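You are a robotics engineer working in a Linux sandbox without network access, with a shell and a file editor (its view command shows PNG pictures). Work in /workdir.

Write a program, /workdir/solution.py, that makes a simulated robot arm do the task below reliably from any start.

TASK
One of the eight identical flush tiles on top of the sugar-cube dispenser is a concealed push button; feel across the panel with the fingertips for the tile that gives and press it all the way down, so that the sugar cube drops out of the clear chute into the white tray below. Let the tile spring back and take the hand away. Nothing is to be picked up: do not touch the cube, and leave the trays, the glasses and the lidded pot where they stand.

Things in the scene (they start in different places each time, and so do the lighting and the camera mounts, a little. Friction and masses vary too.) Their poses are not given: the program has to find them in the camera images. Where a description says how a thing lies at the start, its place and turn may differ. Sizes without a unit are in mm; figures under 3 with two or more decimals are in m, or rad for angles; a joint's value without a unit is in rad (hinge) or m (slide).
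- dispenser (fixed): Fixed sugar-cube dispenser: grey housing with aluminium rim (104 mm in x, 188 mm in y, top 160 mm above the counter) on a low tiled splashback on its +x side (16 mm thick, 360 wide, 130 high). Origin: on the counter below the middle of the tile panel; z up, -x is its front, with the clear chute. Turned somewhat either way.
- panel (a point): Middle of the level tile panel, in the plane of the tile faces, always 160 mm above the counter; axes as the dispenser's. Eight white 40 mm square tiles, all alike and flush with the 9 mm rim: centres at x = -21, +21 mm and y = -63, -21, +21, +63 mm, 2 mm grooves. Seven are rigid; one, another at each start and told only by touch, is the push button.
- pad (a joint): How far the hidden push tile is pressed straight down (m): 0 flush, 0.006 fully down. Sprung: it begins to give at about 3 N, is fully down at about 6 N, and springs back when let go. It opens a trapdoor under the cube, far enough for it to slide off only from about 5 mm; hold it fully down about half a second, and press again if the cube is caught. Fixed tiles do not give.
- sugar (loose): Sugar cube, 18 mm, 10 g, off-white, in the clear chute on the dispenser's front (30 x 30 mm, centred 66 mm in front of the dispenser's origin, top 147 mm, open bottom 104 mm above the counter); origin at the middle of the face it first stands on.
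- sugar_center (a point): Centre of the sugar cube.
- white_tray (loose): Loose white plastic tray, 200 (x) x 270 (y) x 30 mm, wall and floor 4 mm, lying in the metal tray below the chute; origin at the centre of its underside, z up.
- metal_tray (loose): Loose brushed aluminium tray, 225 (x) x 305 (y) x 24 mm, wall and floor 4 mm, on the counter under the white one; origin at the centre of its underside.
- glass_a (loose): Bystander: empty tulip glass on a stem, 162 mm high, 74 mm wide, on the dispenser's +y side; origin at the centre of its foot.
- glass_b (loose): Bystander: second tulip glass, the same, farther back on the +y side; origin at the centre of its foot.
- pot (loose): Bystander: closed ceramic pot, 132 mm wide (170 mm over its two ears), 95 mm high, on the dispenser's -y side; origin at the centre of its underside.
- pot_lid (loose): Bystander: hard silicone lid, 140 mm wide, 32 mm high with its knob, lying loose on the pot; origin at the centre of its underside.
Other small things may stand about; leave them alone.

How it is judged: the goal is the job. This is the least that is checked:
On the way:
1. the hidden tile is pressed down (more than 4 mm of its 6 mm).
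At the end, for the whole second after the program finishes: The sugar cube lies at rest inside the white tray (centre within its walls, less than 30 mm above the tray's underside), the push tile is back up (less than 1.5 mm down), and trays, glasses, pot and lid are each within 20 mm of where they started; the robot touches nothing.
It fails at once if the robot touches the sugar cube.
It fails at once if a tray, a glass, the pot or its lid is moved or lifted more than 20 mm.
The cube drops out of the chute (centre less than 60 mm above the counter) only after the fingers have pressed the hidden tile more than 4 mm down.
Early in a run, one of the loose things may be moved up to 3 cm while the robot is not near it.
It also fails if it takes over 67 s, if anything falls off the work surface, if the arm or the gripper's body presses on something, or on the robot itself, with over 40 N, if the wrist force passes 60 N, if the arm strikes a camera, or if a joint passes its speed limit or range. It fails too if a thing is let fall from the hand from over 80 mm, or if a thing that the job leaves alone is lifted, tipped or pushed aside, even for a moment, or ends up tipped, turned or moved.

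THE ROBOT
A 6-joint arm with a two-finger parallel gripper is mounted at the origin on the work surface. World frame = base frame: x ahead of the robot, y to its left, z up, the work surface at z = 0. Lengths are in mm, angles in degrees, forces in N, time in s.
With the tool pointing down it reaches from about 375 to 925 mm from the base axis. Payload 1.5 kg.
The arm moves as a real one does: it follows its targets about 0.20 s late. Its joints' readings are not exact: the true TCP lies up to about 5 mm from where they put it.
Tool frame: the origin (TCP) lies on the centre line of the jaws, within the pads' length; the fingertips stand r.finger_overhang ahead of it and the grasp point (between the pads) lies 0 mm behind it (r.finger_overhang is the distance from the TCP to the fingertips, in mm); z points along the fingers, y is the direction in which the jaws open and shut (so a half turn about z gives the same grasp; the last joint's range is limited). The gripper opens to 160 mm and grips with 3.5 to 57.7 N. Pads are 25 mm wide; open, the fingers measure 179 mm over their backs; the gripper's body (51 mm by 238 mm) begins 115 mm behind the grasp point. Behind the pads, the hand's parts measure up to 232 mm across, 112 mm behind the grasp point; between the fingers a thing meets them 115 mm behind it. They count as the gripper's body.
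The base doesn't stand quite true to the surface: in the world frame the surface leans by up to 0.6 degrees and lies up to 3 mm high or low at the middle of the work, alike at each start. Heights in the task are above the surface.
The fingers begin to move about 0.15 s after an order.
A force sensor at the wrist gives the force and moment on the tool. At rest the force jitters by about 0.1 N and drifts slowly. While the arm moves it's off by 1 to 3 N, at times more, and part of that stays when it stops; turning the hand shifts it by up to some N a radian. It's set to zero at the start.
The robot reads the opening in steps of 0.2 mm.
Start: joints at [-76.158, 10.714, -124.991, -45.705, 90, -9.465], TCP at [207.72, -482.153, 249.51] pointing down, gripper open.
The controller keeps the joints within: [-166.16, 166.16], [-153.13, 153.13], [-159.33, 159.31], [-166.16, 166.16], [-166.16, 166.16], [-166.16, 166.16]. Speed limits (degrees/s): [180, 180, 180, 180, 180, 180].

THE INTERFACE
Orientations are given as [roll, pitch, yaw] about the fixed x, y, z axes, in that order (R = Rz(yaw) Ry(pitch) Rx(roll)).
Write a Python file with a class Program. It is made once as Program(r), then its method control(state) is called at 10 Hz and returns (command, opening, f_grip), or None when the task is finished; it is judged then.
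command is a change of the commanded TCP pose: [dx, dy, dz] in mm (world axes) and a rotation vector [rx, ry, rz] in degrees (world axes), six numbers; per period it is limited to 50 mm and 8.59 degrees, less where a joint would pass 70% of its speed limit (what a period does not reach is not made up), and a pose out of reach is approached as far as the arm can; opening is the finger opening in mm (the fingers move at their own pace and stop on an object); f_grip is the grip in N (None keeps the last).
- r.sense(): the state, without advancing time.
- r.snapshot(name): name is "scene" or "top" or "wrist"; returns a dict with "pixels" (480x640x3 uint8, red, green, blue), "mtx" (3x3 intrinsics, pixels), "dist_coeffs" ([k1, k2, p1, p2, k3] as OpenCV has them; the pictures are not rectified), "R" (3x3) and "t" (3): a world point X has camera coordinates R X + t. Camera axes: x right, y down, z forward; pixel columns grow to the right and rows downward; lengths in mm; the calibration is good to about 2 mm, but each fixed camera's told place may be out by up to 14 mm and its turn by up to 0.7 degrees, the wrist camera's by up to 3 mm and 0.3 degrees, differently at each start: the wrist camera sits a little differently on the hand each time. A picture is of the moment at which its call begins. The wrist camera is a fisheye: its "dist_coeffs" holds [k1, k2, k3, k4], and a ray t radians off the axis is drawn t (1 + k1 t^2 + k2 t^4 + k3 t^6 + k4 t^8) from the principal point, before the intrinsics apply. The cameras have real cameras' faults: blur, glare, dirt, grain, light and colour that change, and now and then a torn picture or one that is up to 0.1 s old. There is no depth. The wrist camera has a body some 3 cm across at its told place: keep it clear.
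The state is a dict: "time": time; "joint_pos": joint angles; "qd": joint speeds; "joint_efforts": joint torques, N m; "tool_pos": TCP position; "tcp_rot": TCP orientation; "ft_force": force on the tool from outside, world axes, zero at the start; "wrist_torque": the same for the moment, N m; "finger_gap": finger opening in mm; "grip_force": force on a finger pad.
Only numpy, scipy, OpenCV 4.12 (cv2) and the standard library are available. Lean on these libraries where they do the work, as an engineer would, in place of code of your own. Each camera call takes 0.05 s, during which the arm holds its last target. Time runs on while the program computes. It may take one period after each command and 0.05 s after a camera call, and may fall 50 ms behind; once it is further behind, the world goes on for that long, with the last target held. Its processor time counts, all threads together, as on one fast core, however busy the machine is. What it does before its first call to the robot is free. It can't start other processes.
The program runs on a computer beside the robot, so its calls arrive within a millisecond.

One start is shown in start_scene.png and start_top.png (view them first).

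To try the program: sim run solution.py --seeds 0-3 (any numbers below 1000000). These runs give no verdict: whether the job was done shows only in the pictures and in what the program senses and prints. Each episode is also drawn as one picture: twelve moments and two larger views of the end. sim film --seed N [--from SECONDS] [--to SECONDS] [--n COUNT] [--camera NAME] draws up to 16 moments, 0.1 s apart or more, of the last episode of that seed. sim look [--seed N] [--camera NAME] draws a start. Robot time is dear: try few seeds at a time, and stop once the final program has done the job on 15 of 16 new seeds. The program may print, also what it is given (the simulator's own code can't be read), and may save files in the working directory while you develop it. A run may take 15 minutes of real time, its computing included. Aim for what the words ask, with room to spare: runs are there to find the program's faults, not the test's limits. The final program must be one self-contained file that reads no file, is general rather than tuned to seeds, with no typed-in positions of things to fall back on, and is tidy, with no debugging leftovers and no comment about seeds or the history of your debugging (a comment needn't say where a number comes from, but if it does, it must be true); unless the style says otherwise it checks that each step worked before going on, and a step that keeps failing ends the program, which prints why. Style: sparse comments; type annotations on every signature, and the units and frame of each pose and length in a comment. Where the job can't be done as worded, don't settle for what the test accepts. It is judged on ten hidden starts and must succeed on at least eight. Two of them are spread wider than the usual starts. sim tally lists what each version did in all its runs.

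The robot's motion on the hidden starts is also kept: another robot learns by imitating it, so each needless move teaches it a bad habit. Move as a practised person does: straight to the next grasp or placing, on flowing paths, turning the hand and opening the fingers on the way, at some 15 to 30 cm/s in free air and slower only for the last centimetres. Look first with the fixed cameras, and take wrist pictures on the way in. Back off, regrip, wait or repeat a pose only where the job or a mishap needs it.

View /workdir/start_scene.png

View /workdir/start_top.png

```bash
cd /workdir; ls -la; sim --help; sim run --help; sim look --help; sim film --help; nproc; python3 -c "import cv2,scipy,numpy;print(cv2.__version__,scipy.__version__,numpy.__version__)"
```

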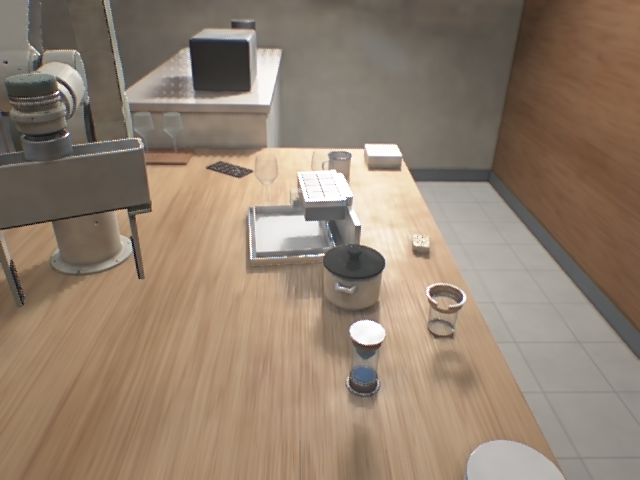

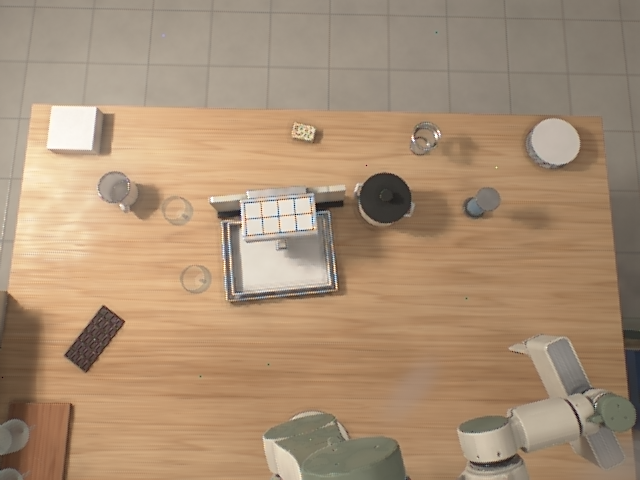

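```text
total 672
drwxr-xr-x  3 agent agent   4096 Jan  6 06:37 .
drwxr-xr-x 23 root  root    4096 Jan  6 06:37 ..
drwxr-xr-x  2 agent agent   4096 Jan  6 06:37 pics
-rw-r--r--  1 agent agent 324283 Jan  1  1970 start_scene.png
-rw-r--r--  1 agent agent 345717 Jan  1  1970 start_top.png
usage: sim [-h] {run,look,film,tally} ...

positional arguments:
  {run,look,film,tally}

options:
  -h, --help            show this help message and exit
usage: sim run [-h] [--seeds SEEDS] [--film] program

positional arguments:
  program

options:
  -h, --help     show this help message and exit
  --seeds SEEDS
  --film
usage: sim look [-h] [--seed SEED] [--camera CAMERA]

options:
  -h, --help       show this help message and exit
  --seed SEED
  --camera CAMERA
usage: sim film [-h] [--seed SEED] [--from START] [--to STOP] [--n N]
                [--camera CAMERA]

options:
  -h, --help       show this help message and exit
  --seed SEED
  --from START
  --to STOP
  --n N
  --camera CAMERA
4
4.12.0 1.16.1 2.3.5
```

```bash
cd /workdir; mkdir -p d; cat > grab.py <<'E'
import pickle, numpy as np, time, os
class Program:
    def __init__(s,r):
        s.r=r
        d={n:r.snapshot(n) for n in('top','scene','wrist')}
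        d['top2']=r.snapshot('top')
        d['state']=r.sense()
        k=len([f for f in os.listdir('d') if f.startswith('s')])
        pickle.dump(d,open(f'd/s{k}_{os.getpid()}.pkl','wb'))
        print(r.finger_overhang,[a for a in dir(r) if a[0]!='_'],d['state'])
        for n in('top','scene','wrist'):
            c=d[n];print(n,c['mtx'],c['dist_coeffs'],c['R'],-np.array(c['R']).T@c['t'])
    def control(s,st): return None
E
sim run grab.py --seeds 0-0; ls d pics
```

```text
seed 0: ran (1.5 s)
  peaks (forces smoothed over 0.04 s; joint_speed as a share of its limit): {'wrist_N': 0.04, 'joint_speed': 0.0}
  printed:
    11.0 ['PlanningError', 'finger_overhang', 'sense', 'snapshot'] {'time': 0.2, 'joint_pos': array([ -76.15884574,   10.71496804, -124.99281536,  -45.37052917,
             89.99796667,   -9.46489375]), 'qd': array([ 0.09419664,  0.05575944,  0.03527661, -0.07464005,  0.11864083,
            0.08941964]), 'joint_efforts': array([-8.29926381e-03, -3.45633932e+01,  2.16190482e+01, -4.98677280e+00,
            1.18025290e-02, -8.08693019e-02]), 'tool_pos': array([ 207.3249694 , -480.64095033,  248.28794204]), 'tcp_rot': array([-179.94654584,    0.33299736,  -66.69379067]), 'ft_force': array([-0.24313508, -0.10117827, -0.28926464]), 'wrist_torque': array([0.00159579, 0.00938142, 0.00115296]), 'grip_force': 0.0, 'finger_gap': 160.0}
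    top [[494.19   0.   316.42]
     [  0.   494.19 217.2 ]
     [  0.     0.     1.  ]] [0. 0. 0. 0. 0.] [[-0.01299509 -0.99988861  0.00734068]
     [-0.9813352   0.01134461 -0.19197013]
     [ 0.19186547 -0.00969834 -0.98137331]] [ 348.54024996    5.76198603 1385.07030307]
    scene [[493.37   0.   316.42]
     [  0.   493.37 217.2 ]
     [  0.     0.     1.  ]] [0. 0. 0. 0. 0.] [[ 9.99018647e-01 -4.42857624e-02 -7.17390670e-04]
     [-2.17698946e-02 -4.76861001e-01 -8.78709086e-01]
     [ 3.85722061e-02  8.77862379e-01 -4.77357128e-01]] [  533.49724241 -1111.60847755   728.23206089]
    wrist [[419.3   0.  319.5]
     [  0.  419.  239.5]
     [  0.    0.    1. ]] [-0.012  0.     0.     0.   ] [[-0.91875808 -0.39481828 -0.00145397]
     [-0.3808609   0.88529608  0.26682547]
     [-0.10406038  0.24570181 -0.96374377]] [ 250.54993204 -552.77842524  435.3844526 ]
1 run
d:
s0_884.pkl

pics:
```

```bash
cd /workdir; sed -i '/print(/d;/c=d\[n\]/d;/for n in(.top.,.scene.,.wrist.):$/d' grab.py; cat grab.py; sim run grab.py --seeds 1-8; ls -l d pics .; cat > v.py <<'E'
import pickle,glob,cv2,numpy as np
fs=sorted(glob.glob('d/s*.pkl'))
for n in('top','scene','wrist'):
    ims=[pickle.load(open(f,'rb'))[n]['pixels'][...,::-1] for f in fs[:9]]
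    cv2.imwrite(f'd/{n}.png',np.vstack([np.hstack(ims[i:i+3]) for i in(0,3,6)]))
E
python3 v.py
```

```text
import pickle, numpy as np, time, os
class Program:
    def __init__(s,r):
        s.r=r
        d={n:r.snapshot(n) for n in('top','scene','wrist')}
        d['top2']=r.snapshot('top')
        d['state']=r.sense()
        k=len([f for f in os.listdir('d') if f.startswith('s')])
        pickle.dump(d,open(f'd/s{k}_{os.getpid()}.pkl','wb'))
    def control(s,st): return None
seed 1: ran (1.5 s)
  peaks (forces smoothed over 0.04 s; joint_speed as a share of its limit): {'wrist_N': 0.04, 'joint_speed': 0.0}
seed 2: ran (1.5 s)
  peaks (forces smoothed over 0.04 s; joint_speed as a share of its limit): {'wrist_N': 0.04, 'joint_speed': 0.0}
seed 3: ran (1.5 s)
  peaks (forces smoothed over 0.04 s; joint_speed as a share of its limit): {'wrist_N': 0.04, 'joint_speed': 0.0}
seed 4: ran (1.5 s)
  peaks (forces smoothed over 0.04 s; joint_speed as a share of its limit): {'wrist_N': 0.04, 'joint_speed': 0.0}
seed 5: ran (1.5 s)
  peaks (forces smoothed over 0.04 s; joint_speed as a share of its limit): {'wrist_N': 0.04, 'joint_speed': 0.0}
seed 6: ran (1.5 s)
  peaks (forces smoothed over 0.04 s; joint_speed as a share of its limit): {'wrist_N': 0.04, 'joint_speed': 0.0}
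seed 7: ran (1.5 s)
  peaks (forces smoothed over 0.04 s; joint_speed as a share of its limit): {'wrist_N': 0.04, 'joint_speed': 0.0}
seed 8: ran (1.5 s)
  peaks (forces smoothed over 0.04 s; joint_speed as a share of its limit): {'wrist_N': 0.04, 'joint_speed': 0.0}
8 run
.:
total 672
drwxr-xr-x 2 agent agent   4096 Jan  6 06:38 d
-rw-r--r-- 1 agent agent    376 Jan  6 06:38 grab.py
drwxr-xr-x 2 agent agent   4096 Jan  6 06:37 pics
-rw-r--r-- 1 agent agent 324283 Jan  1  1970 start_scene.png
-rw-r--r-- 1 agent agent 345717 Jan  1  1970 start_top.png

d:
total 32436
-rw-r--r-- 1 agent agent 3688784 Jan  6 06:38 s0_884.pkl
-rw-r--r-- 1 agent agent 3688784 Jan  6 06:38 s1_1113.pkl
-rw-r--r-- 1 agent agent 3688784 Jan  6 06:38 s2_1111.pkl
-rw-r--r-- 1 agent agent 3688784 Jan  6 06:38 s3_1108.pkl
-rw-r--r-- 1 agent agent 3688784 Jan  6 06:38 s4_1112.pkl
-rw-r--r-- 1 agent agent 3688784 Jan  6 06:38 s5_2125.pkl
-rw-r--r-- 1 agent agent 3688784 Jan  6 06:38 s6_2128.pkl
-rw-r--r-- 1 agent agent 3688784 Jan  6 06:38 s7_2122.pkl
-rw-r--r-- 1 agent agent 3688784 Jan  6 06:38 s8_2131.pkl

pics:
total 0
```

View /workdir/d/top.png

View /workdir/d/scene.png

View /workdir/d/wrist.png

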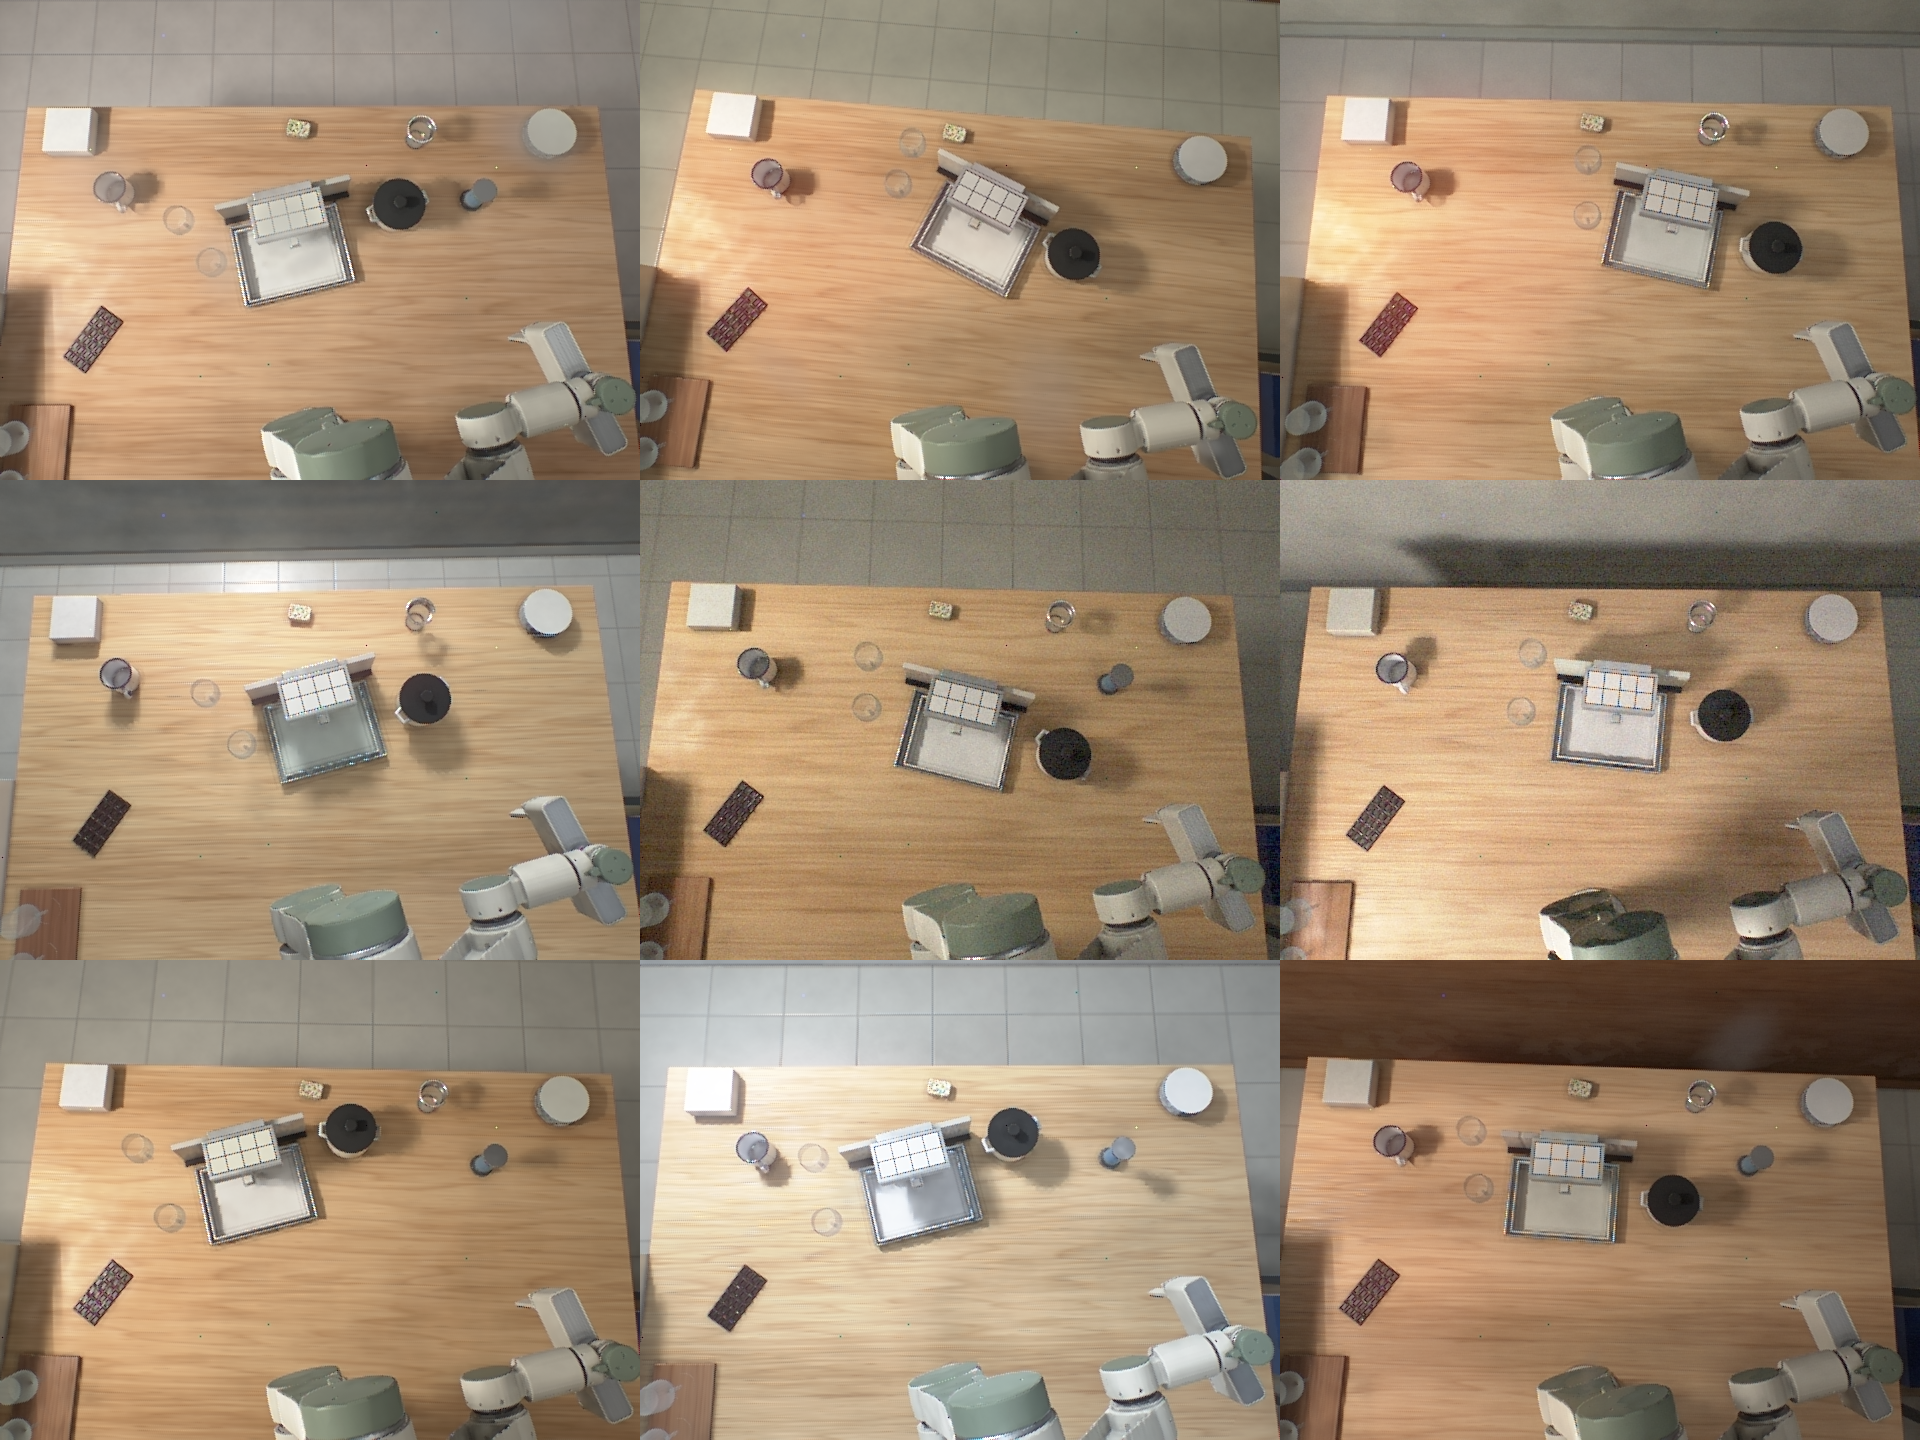

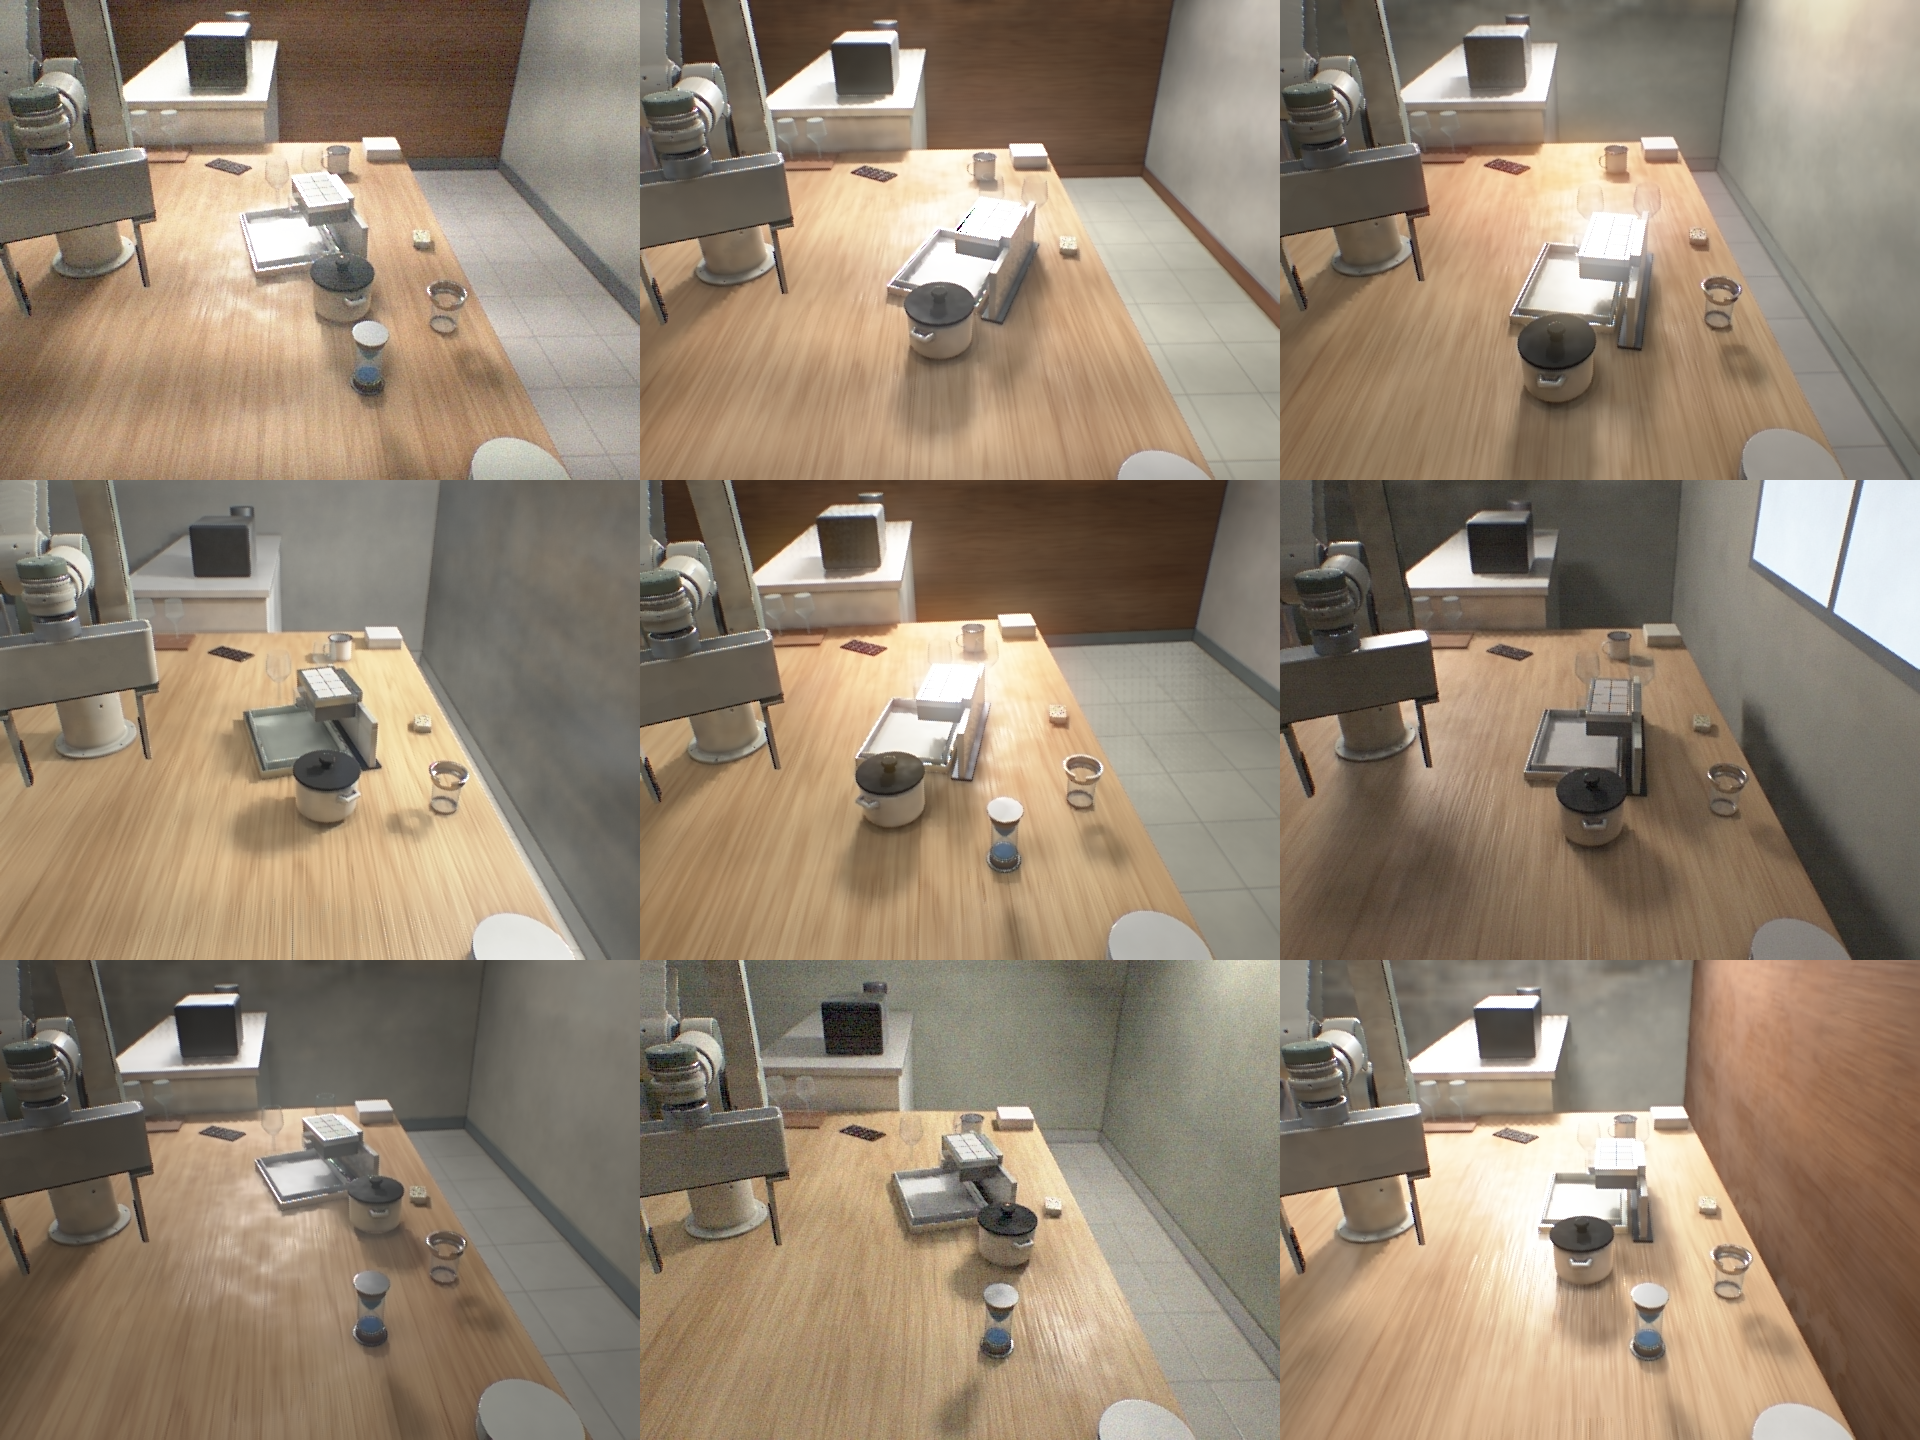

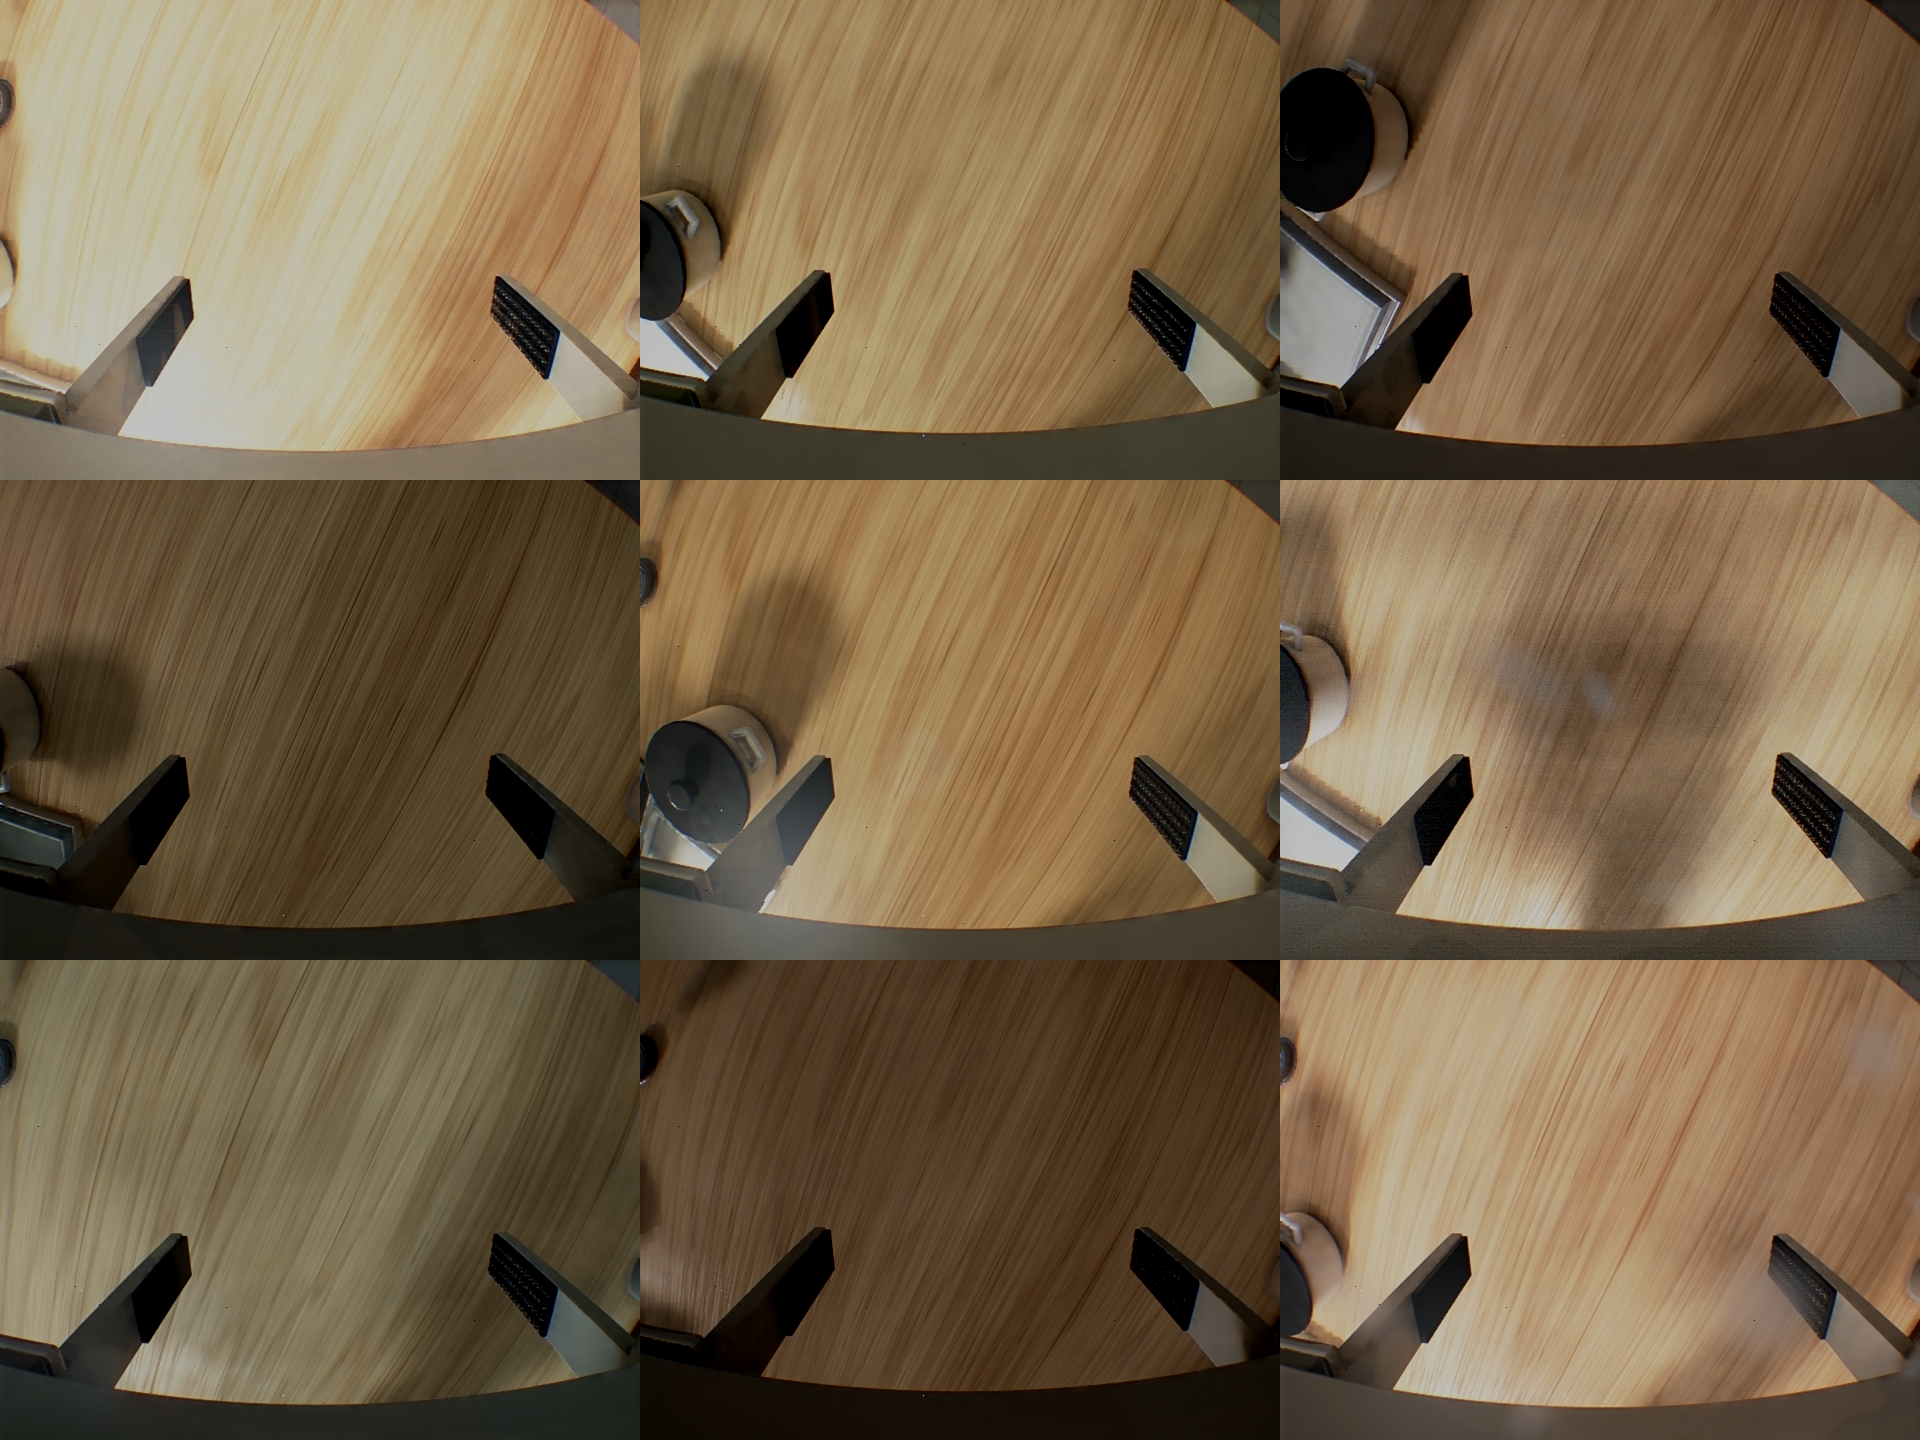

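```bash
cd /workdir; cat > vis.py <<'E'
import cv2, numpy as np
from scipy import ndimage, optimize
def project(shot, pts):
    c = pts.reshape(-1,3) @ np.asarray(shot['R']).T + shot['t']
    if len(shot['dist_coeffs'])==4:
        uv=cv2.fisheye.projectPoints(c[None],np.zeros(3),np.zeros(3),np.asarray(shot['mtx']),np.asarray(shot['dist_coeffs']))[0]
    else:
        uv=cv2.projectPoints(c,np.zeros(3),np.zeros(3),np.asarray(shot['mtx']),np.asarray(shot['dist_coeffs']))[0]
    return uv.reshape(*pts.shape[:-1],2)
def plan(shot,c,yaw,hx,hy,step,color=False):
    x,y=np.meshgrid(np.arange(-hx,hx+1e-6,step),np.arange(-hy,hy+1e-6,step),indexing='ij')
    co,si=np.cos(yaw),np.sin(yaw)
    p=np.stack([c[0]+co*x-si*y,c[1]+si*x+co*y,c[2]+0*x],-1)
    uv=project(shot,p).astype(np.float32)
    im=shot['pixels'] if color else cv2.cvtColor(shot['pixels'],cv2.COLOR_RGB2GRAY)
    return cv2.remap(im,uv,None,cv2.INTER_LINEAR)
def ridges(g,k):
    g=np.log(cv2.GaussianBlur(g.astype(np.float32),(0,0),0.7)+10)
    return np.minimum(cv2.morphologyEx(g,cv2.MORPH_BLACKHAT,np.ones((k,k),np.uint8)),0.25)
def templ(yaw,step,half=104):
    x,y=np.meshgrid(*[np.arange(-half,half+1e-6,step)]*2,indexing='ij')
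    u=np.cos(yaw)*x+np.sin(yaw)*y; v=-np.sin(yaw)*x+np.cos(yaw)*y
    d=np.minimum(abs((u+21)%42-21),abs((v+21)%42-21))
    inside=(abs(u)<45)&(abs(v)<87)
    t=np.exp(-d**2/8)
    return ((t-t[inside].mean())*inside).astype(np.float32),inside.astype(np.float32)
if __name__=='__main__':
    import pickle,glob,time
    out=[]
    for f in sorted(glob.glob('d/s*.pkl')):
        s=pickle.load(open(f,'rb'))['top']
        t0=time.process_time()
        c=np.array([640,0,160.])
        g=plan(s,c,0,340,450,2)
        rd=ridges(g,5)
        res=[]
        for a in np.radians(np.arange(-60,61,3)):
            t,m=templ(a,2)
            sc=cv2.matchTemplate(rd,t,cv2.TM_CCORR)
            s1=cv2.matchTemplate(rd,m,cv2.TM_CCORR);s2=cv2.matchTemplate(rd*rd,m,cv2.TM_CCORR)
            sc=sc/np.sqrt((np.maximum(s2-s1**2/m.sum(),0)+1e-4*m.sum())*(t*t).sum())
            res.append(sc)
        res=np.array(res);k,i,j=np.unravel_index(res.argmax(),res.shape)
        b=res.max();res[:,max(i-7,0):i+8,j-7:j+8]=0
        p=c+[-340+104+2*i,-450+104+2*j,0];a=-60+3*k
        print(f,p,a,b,res.max(),time.process_time()-t0)
        out.append(plan(s,p,np.radians(a),150,150,.5,True)[::-1,::-1,::-1])
    cv2.imwrite('d/o.png',np.vstack([np.hstack(out[i:i+3]) for i in(0,3,6)]))
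E
python3 vis.py
```

View /workdir/d/o.png

```text
d/s0_884.pkl [598.  68. 160.] 12 0.7697882 0.5573967 1.3698395810000001
d/s1_1113.pkl [636. -60. 160.] -24 0.8275346 0.6926489 0.6534498879999995
d/s2_1111.pkl [ 618. -200.  160.] -12 0.8195093 0.71929204 0.6364710950000001
d/s3_1108.pkl [588.  20. 160.] 15 0.824147 0.708577 0.6279653430000005
d/s4_1112.pkl [584. -20. 160.] -12 0.67793036 0.56406367 0.641181711999999
d/s5_2125.pkl [608. -68. 160.] -6 0.81770027 0.67501456 0.9396134580000002
d/s6_2128.pkl [642. 214. 160.] 18 0.80392015 0.6640331 0.635850292999999
d/s7_2122.pkl [634. 116. 160.] 12 0.79650754 0.69271857 0.6335069069999992
d/s8_2131.pkl [628.  62. 160.] -3 0.7832884 0.6635501 0.846573566
```

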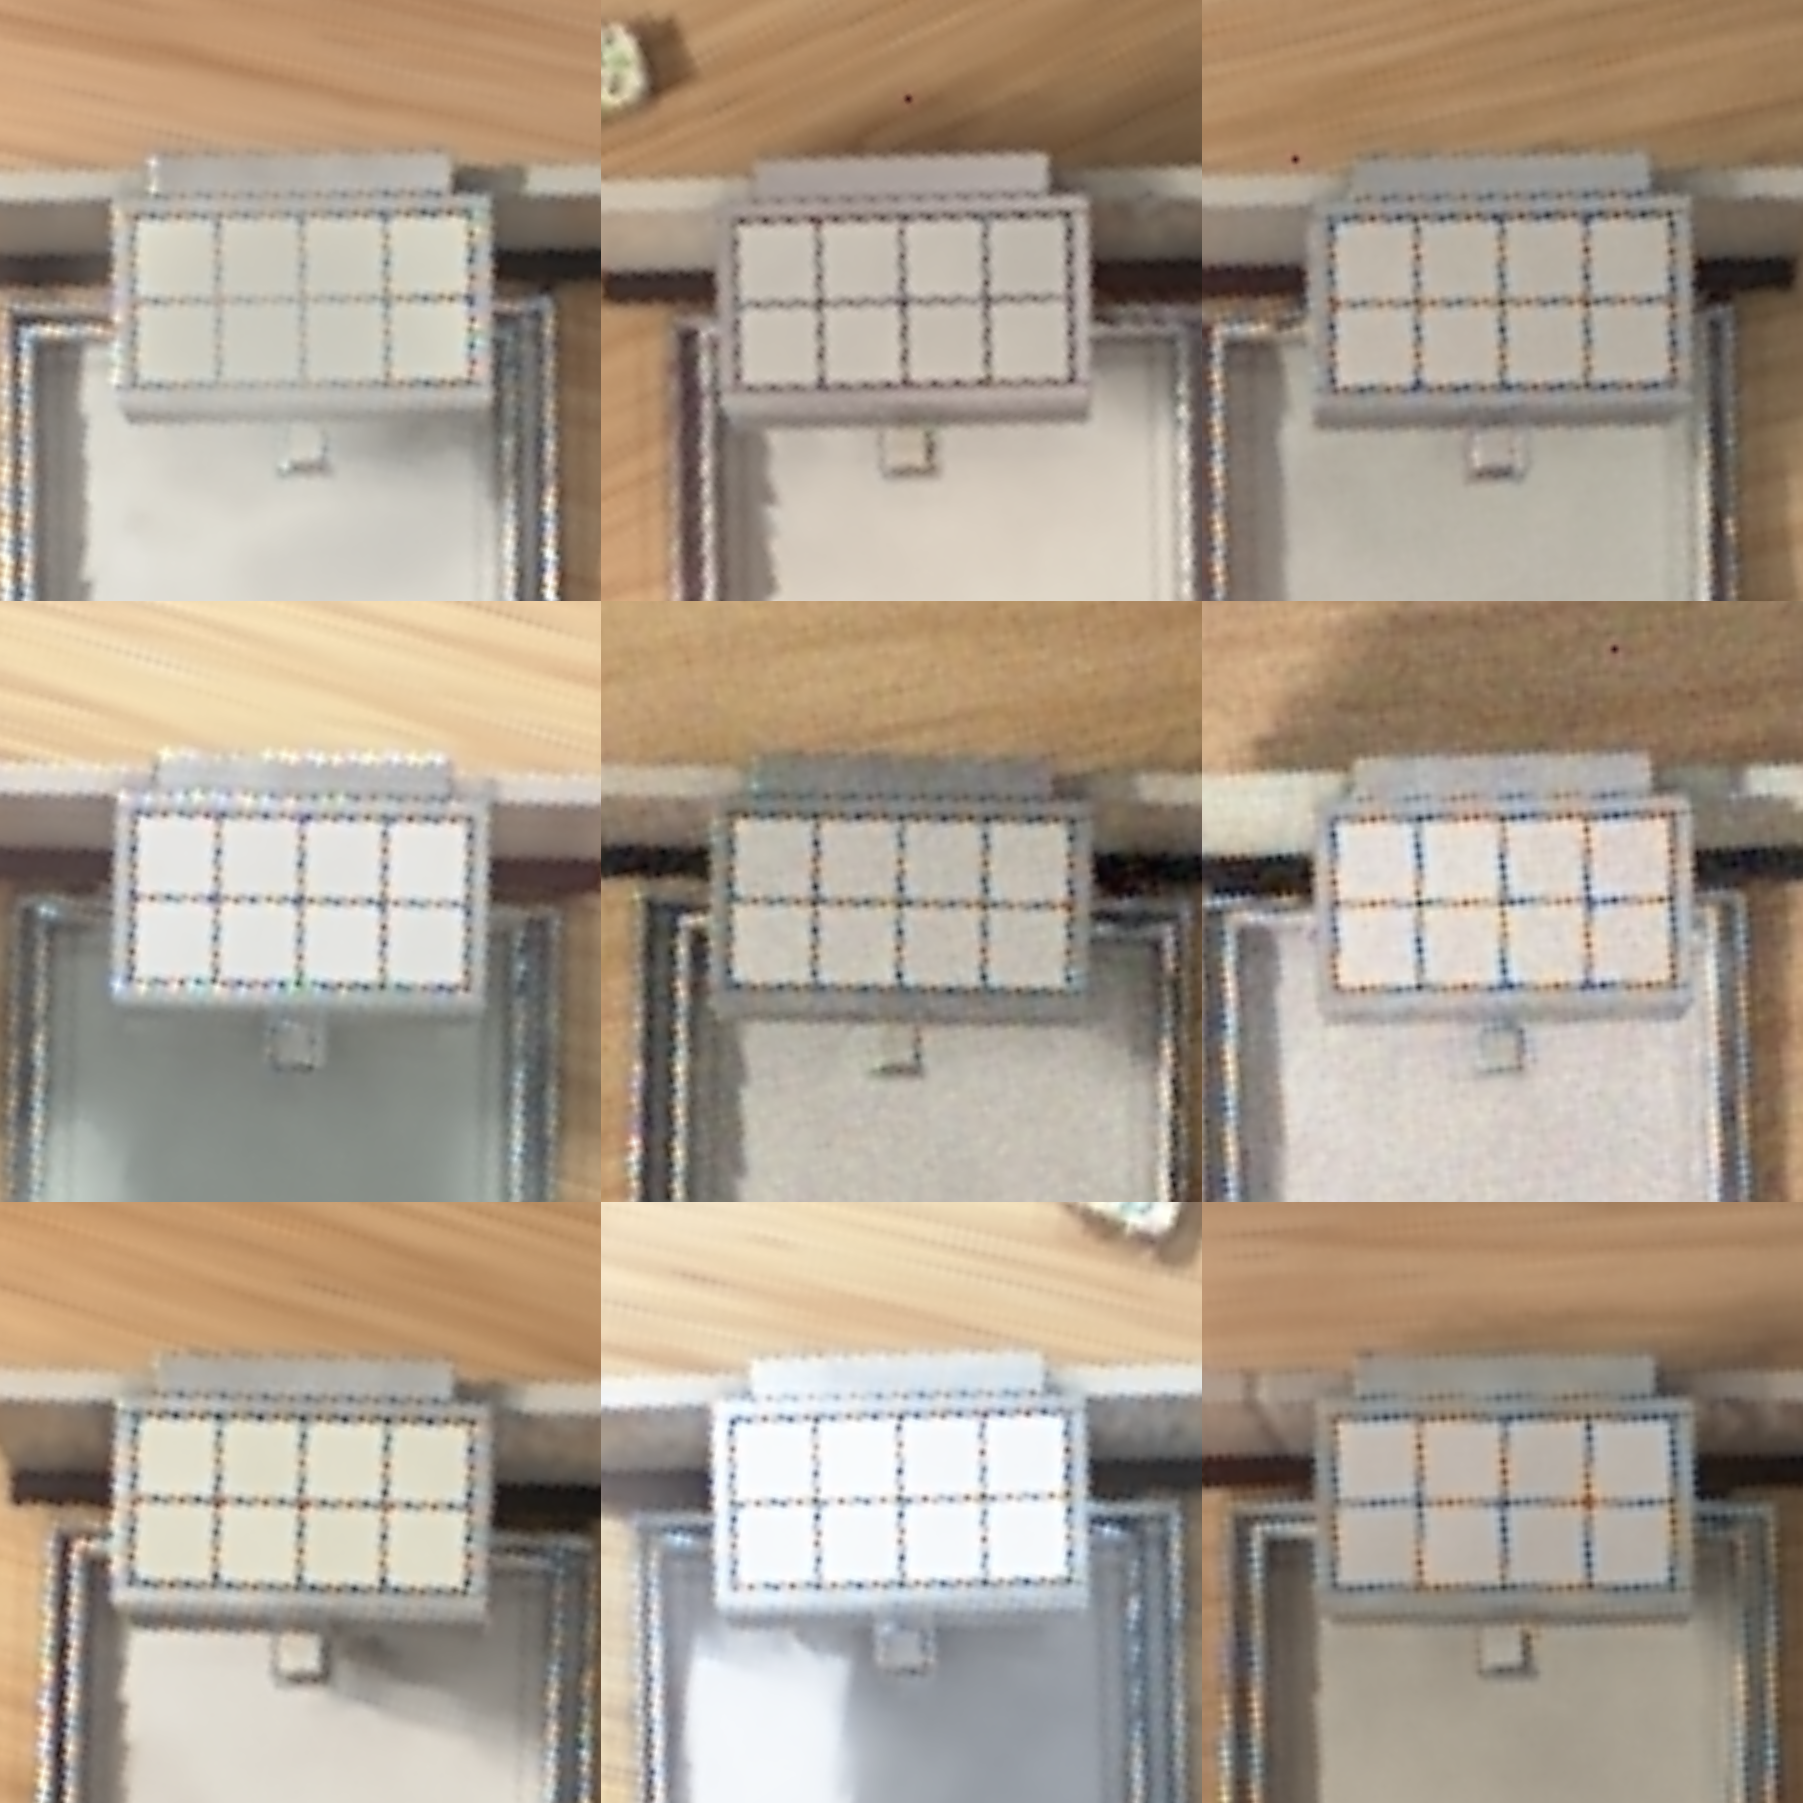

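```bash
cd /workdir; cat > ex1.py <<'E'
import pickle, os, cv2, numpy as np
from scipy.spatial.transform import Rotation as Rot
E
sed -n '/^def project/,/^if __name__/p' vis.py | head -n -1 >> ex1.py
cat >> ex1.py <<'E'
def match(s,c,hx,hy,yaws,step,k):
    rd=ridges(plan(s,c,0,hx,hy,step),k);best=(-1,)
    for a in yaws:
        t,m=templ(a,step)
        sc=cv2.matchTemplate(rd,t,cv2.TM_CCORR)
        s1=cv2.matchTemplate(rd,m,cv2.TM_CCORR);s2=cv2.matchTemplate(rd*rd,m,cv2.TM_CCORR)
        sc=sc/np.sqrt((np.maximum(s2-s1**2/m.sum(),0)+1e-4*m.sum())*(t*t).sum())
        i,j=np.unravel_index(sc.argmax(),sc.shape)
        if sc[i,j]>best[0]:best=(sc[i,j],c+[-hx+104+step*i,-hy+104+step*j,0],a)
    return best
class Program:
    def __init__(s,r):
        s.r=r;s.log=[];s.shots=[];s.g=s.run();s.tag=''
    def control(s,st):
        s.st=st
        o=next(s.g,None)
        if o is None:
            pickle.dump((s.log,s.shots),open(f'd/e{os.getpid()}.pkl','wb'));return None
        s.log.append((s.tag,st,s.p.copy()))
        return o
    def step(s,p,yaw=None):
        d=p-s.p;s.p=p.copy();dy=0
        if yaw is not None: dy=yaw-s.yaw;s.yaw=yaw
        return ([*d,0,0,np.degrees(dy)],0,30)
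    def go(s,p,yaw,T,snap=0):
        p0,y0=s.p.copy(),s.yaw;n=int(T*10)
        for i in range(1,n+1):
            u=i/n;u=u*u*(3-2*u)
            if snap and i%snap==0: s.snap('wrist')
            yield s.step(p0+(p-p0)*u,y0+(yaw-y0)*u)
    def wait(s,n):
        for i in range(n): yield s.step(s.p)
    def snap(s,n):
        st=s.r.sense();x=s.r.snapshot(n);s.shots.append((s.tag,n,st,x));return x
    def run(s):
        s.p=s.st['tool_pos'].copy();s.yaw=np.radians(s.st['tcp_rot'][2])
        sc,c,a=match(s.snap('top'),np.array([640,0,160.]),340,450,np.radians(np.arange(-45,46,3)),2,5)
        print(sc,c,np.degrees(a))
        W=lambda x,y,z:c+[np.cos(a)*x-np.sin(a)*y,np.sin(a)*x+np.cos(a)*y,z]
        s.tag='in'
        yield from s.go(W(-130,-63,90),a,3,6)
        yield from s.wait(4);s.snap('wrist')
        yield from s.go(W(-21,-63,60),a,1.2,4)
        yield from s.wait(5)
        sc,c,a=match(s.snap('wrist'),c,140,140,a+np.radians(np.arange(-4,4.1,1)),1,7)
        print(sc,c,np.degrees(a))
        for x,y in [(-21,-63),(21,-63),(21,-21),(-21,-21),(-21,21),(21,21),(21,63),(-21,63)]:
            s.tag=f'to{x},{y}'
            first=(x,y)==(-21,-63)
            h=21 if first else top+3
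            yield from s.go(W(x,y,h),a,.8)
            yield from s.wait(3)
            f0=s.st['ft_force'][2];s.tag=f'tap{x},{y}';zc=None
            for i in range(90):
                f=s.st['ft_force'][2]-f0
                if f>1.5 and zc is None: zc=s.p[2]
                if f>11:break
                yield s.step(s.p-[0,0,.4])
            if first: top=zc-160
            yield from s.wait(6)
            s.snap('wrist')
            soft=zc-s.p[2]>4.5
            print(x,y,zc,s.p[2],s.st['tool_pos'],s.st['ft_force'])
            s.tag='up'
            yield from s.go(W(x,y,top+5),a,.4)
            if soft: break
        s.tag='out'
        yield from s.go(W(x,y,40),a,.5)
        yield from s.go(W(-150,0,90),a,1.5,4)
        yield from s.wait(4);s.snap('wrist');s.snap('top');s.snap('scene')
        yield from s.go(W(-220,0,90),a,1.)
        yield from s.wait(4);s.snap('wrist');s.snap('top');s.snap('scene')
E
sim run ex1.py --seeds 0-0; ls d pics
```

```text
seed 0: ran (34.88 s, 0.68 s of it while the program computed)
  peaks (forces smoothed over 0.04 s; joint_speed as a share of its limit): {'wrist_N': 28.89, 'joint_speed': 0.19}
  printed:
    0.7697882 [598.  68. 160.] 12.000000000000002
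    0.803454 [584.  61. 160.] 13.0
    -21 -63 168.19999999999982 167.3999999999998 [578.16402252  -6.60082353 170.3514306 ] [-25.19555475  -1.44292195  22.58540747]
    21 -63 167.99999999999977 167.19999999999976 [619.54669585   2.77688899 170.40275643] [-22.21725856  -2.87851562  17.94513179]
    21 -21 167.99999999999977 167.19999999999976 [609.6754164   43.76863935 170.09981916] [-22.85430335  -3.88985567  18.35603394]
    -21 -21 167.99999999999977 167.19999999999976 [568.77543259  34.33960046 170.08832099] [-24.27164952  -3.20028906  21.46695939]
    -21 21 167.59999999999977 166.79999999999976 [559.28497574  75.23945517 169.76116831] [-25.47683375  -4.78536286  22.85384235]
    21 21 167.59999999999977 160.79999999999967 [600.61715824  84.63490152 163.69220079] [-19.0485808   -5.07697806  19.6065142 ]
seed 0 drawn, picture: /workdir/pics/film_10_0.png
1 run
d:
e2996.pkl
o.png
s0_884.pkl
s1_1113.pkl
s2_1111.pkl
s3_1108.pkl
s4_1112.pkl
s5_2125.pkl
s6_2128.pkl
s7_2122.pkl
s8_2131.pkl
scene.png
top.png
wrist.png

pics:
film_10_0.png
```

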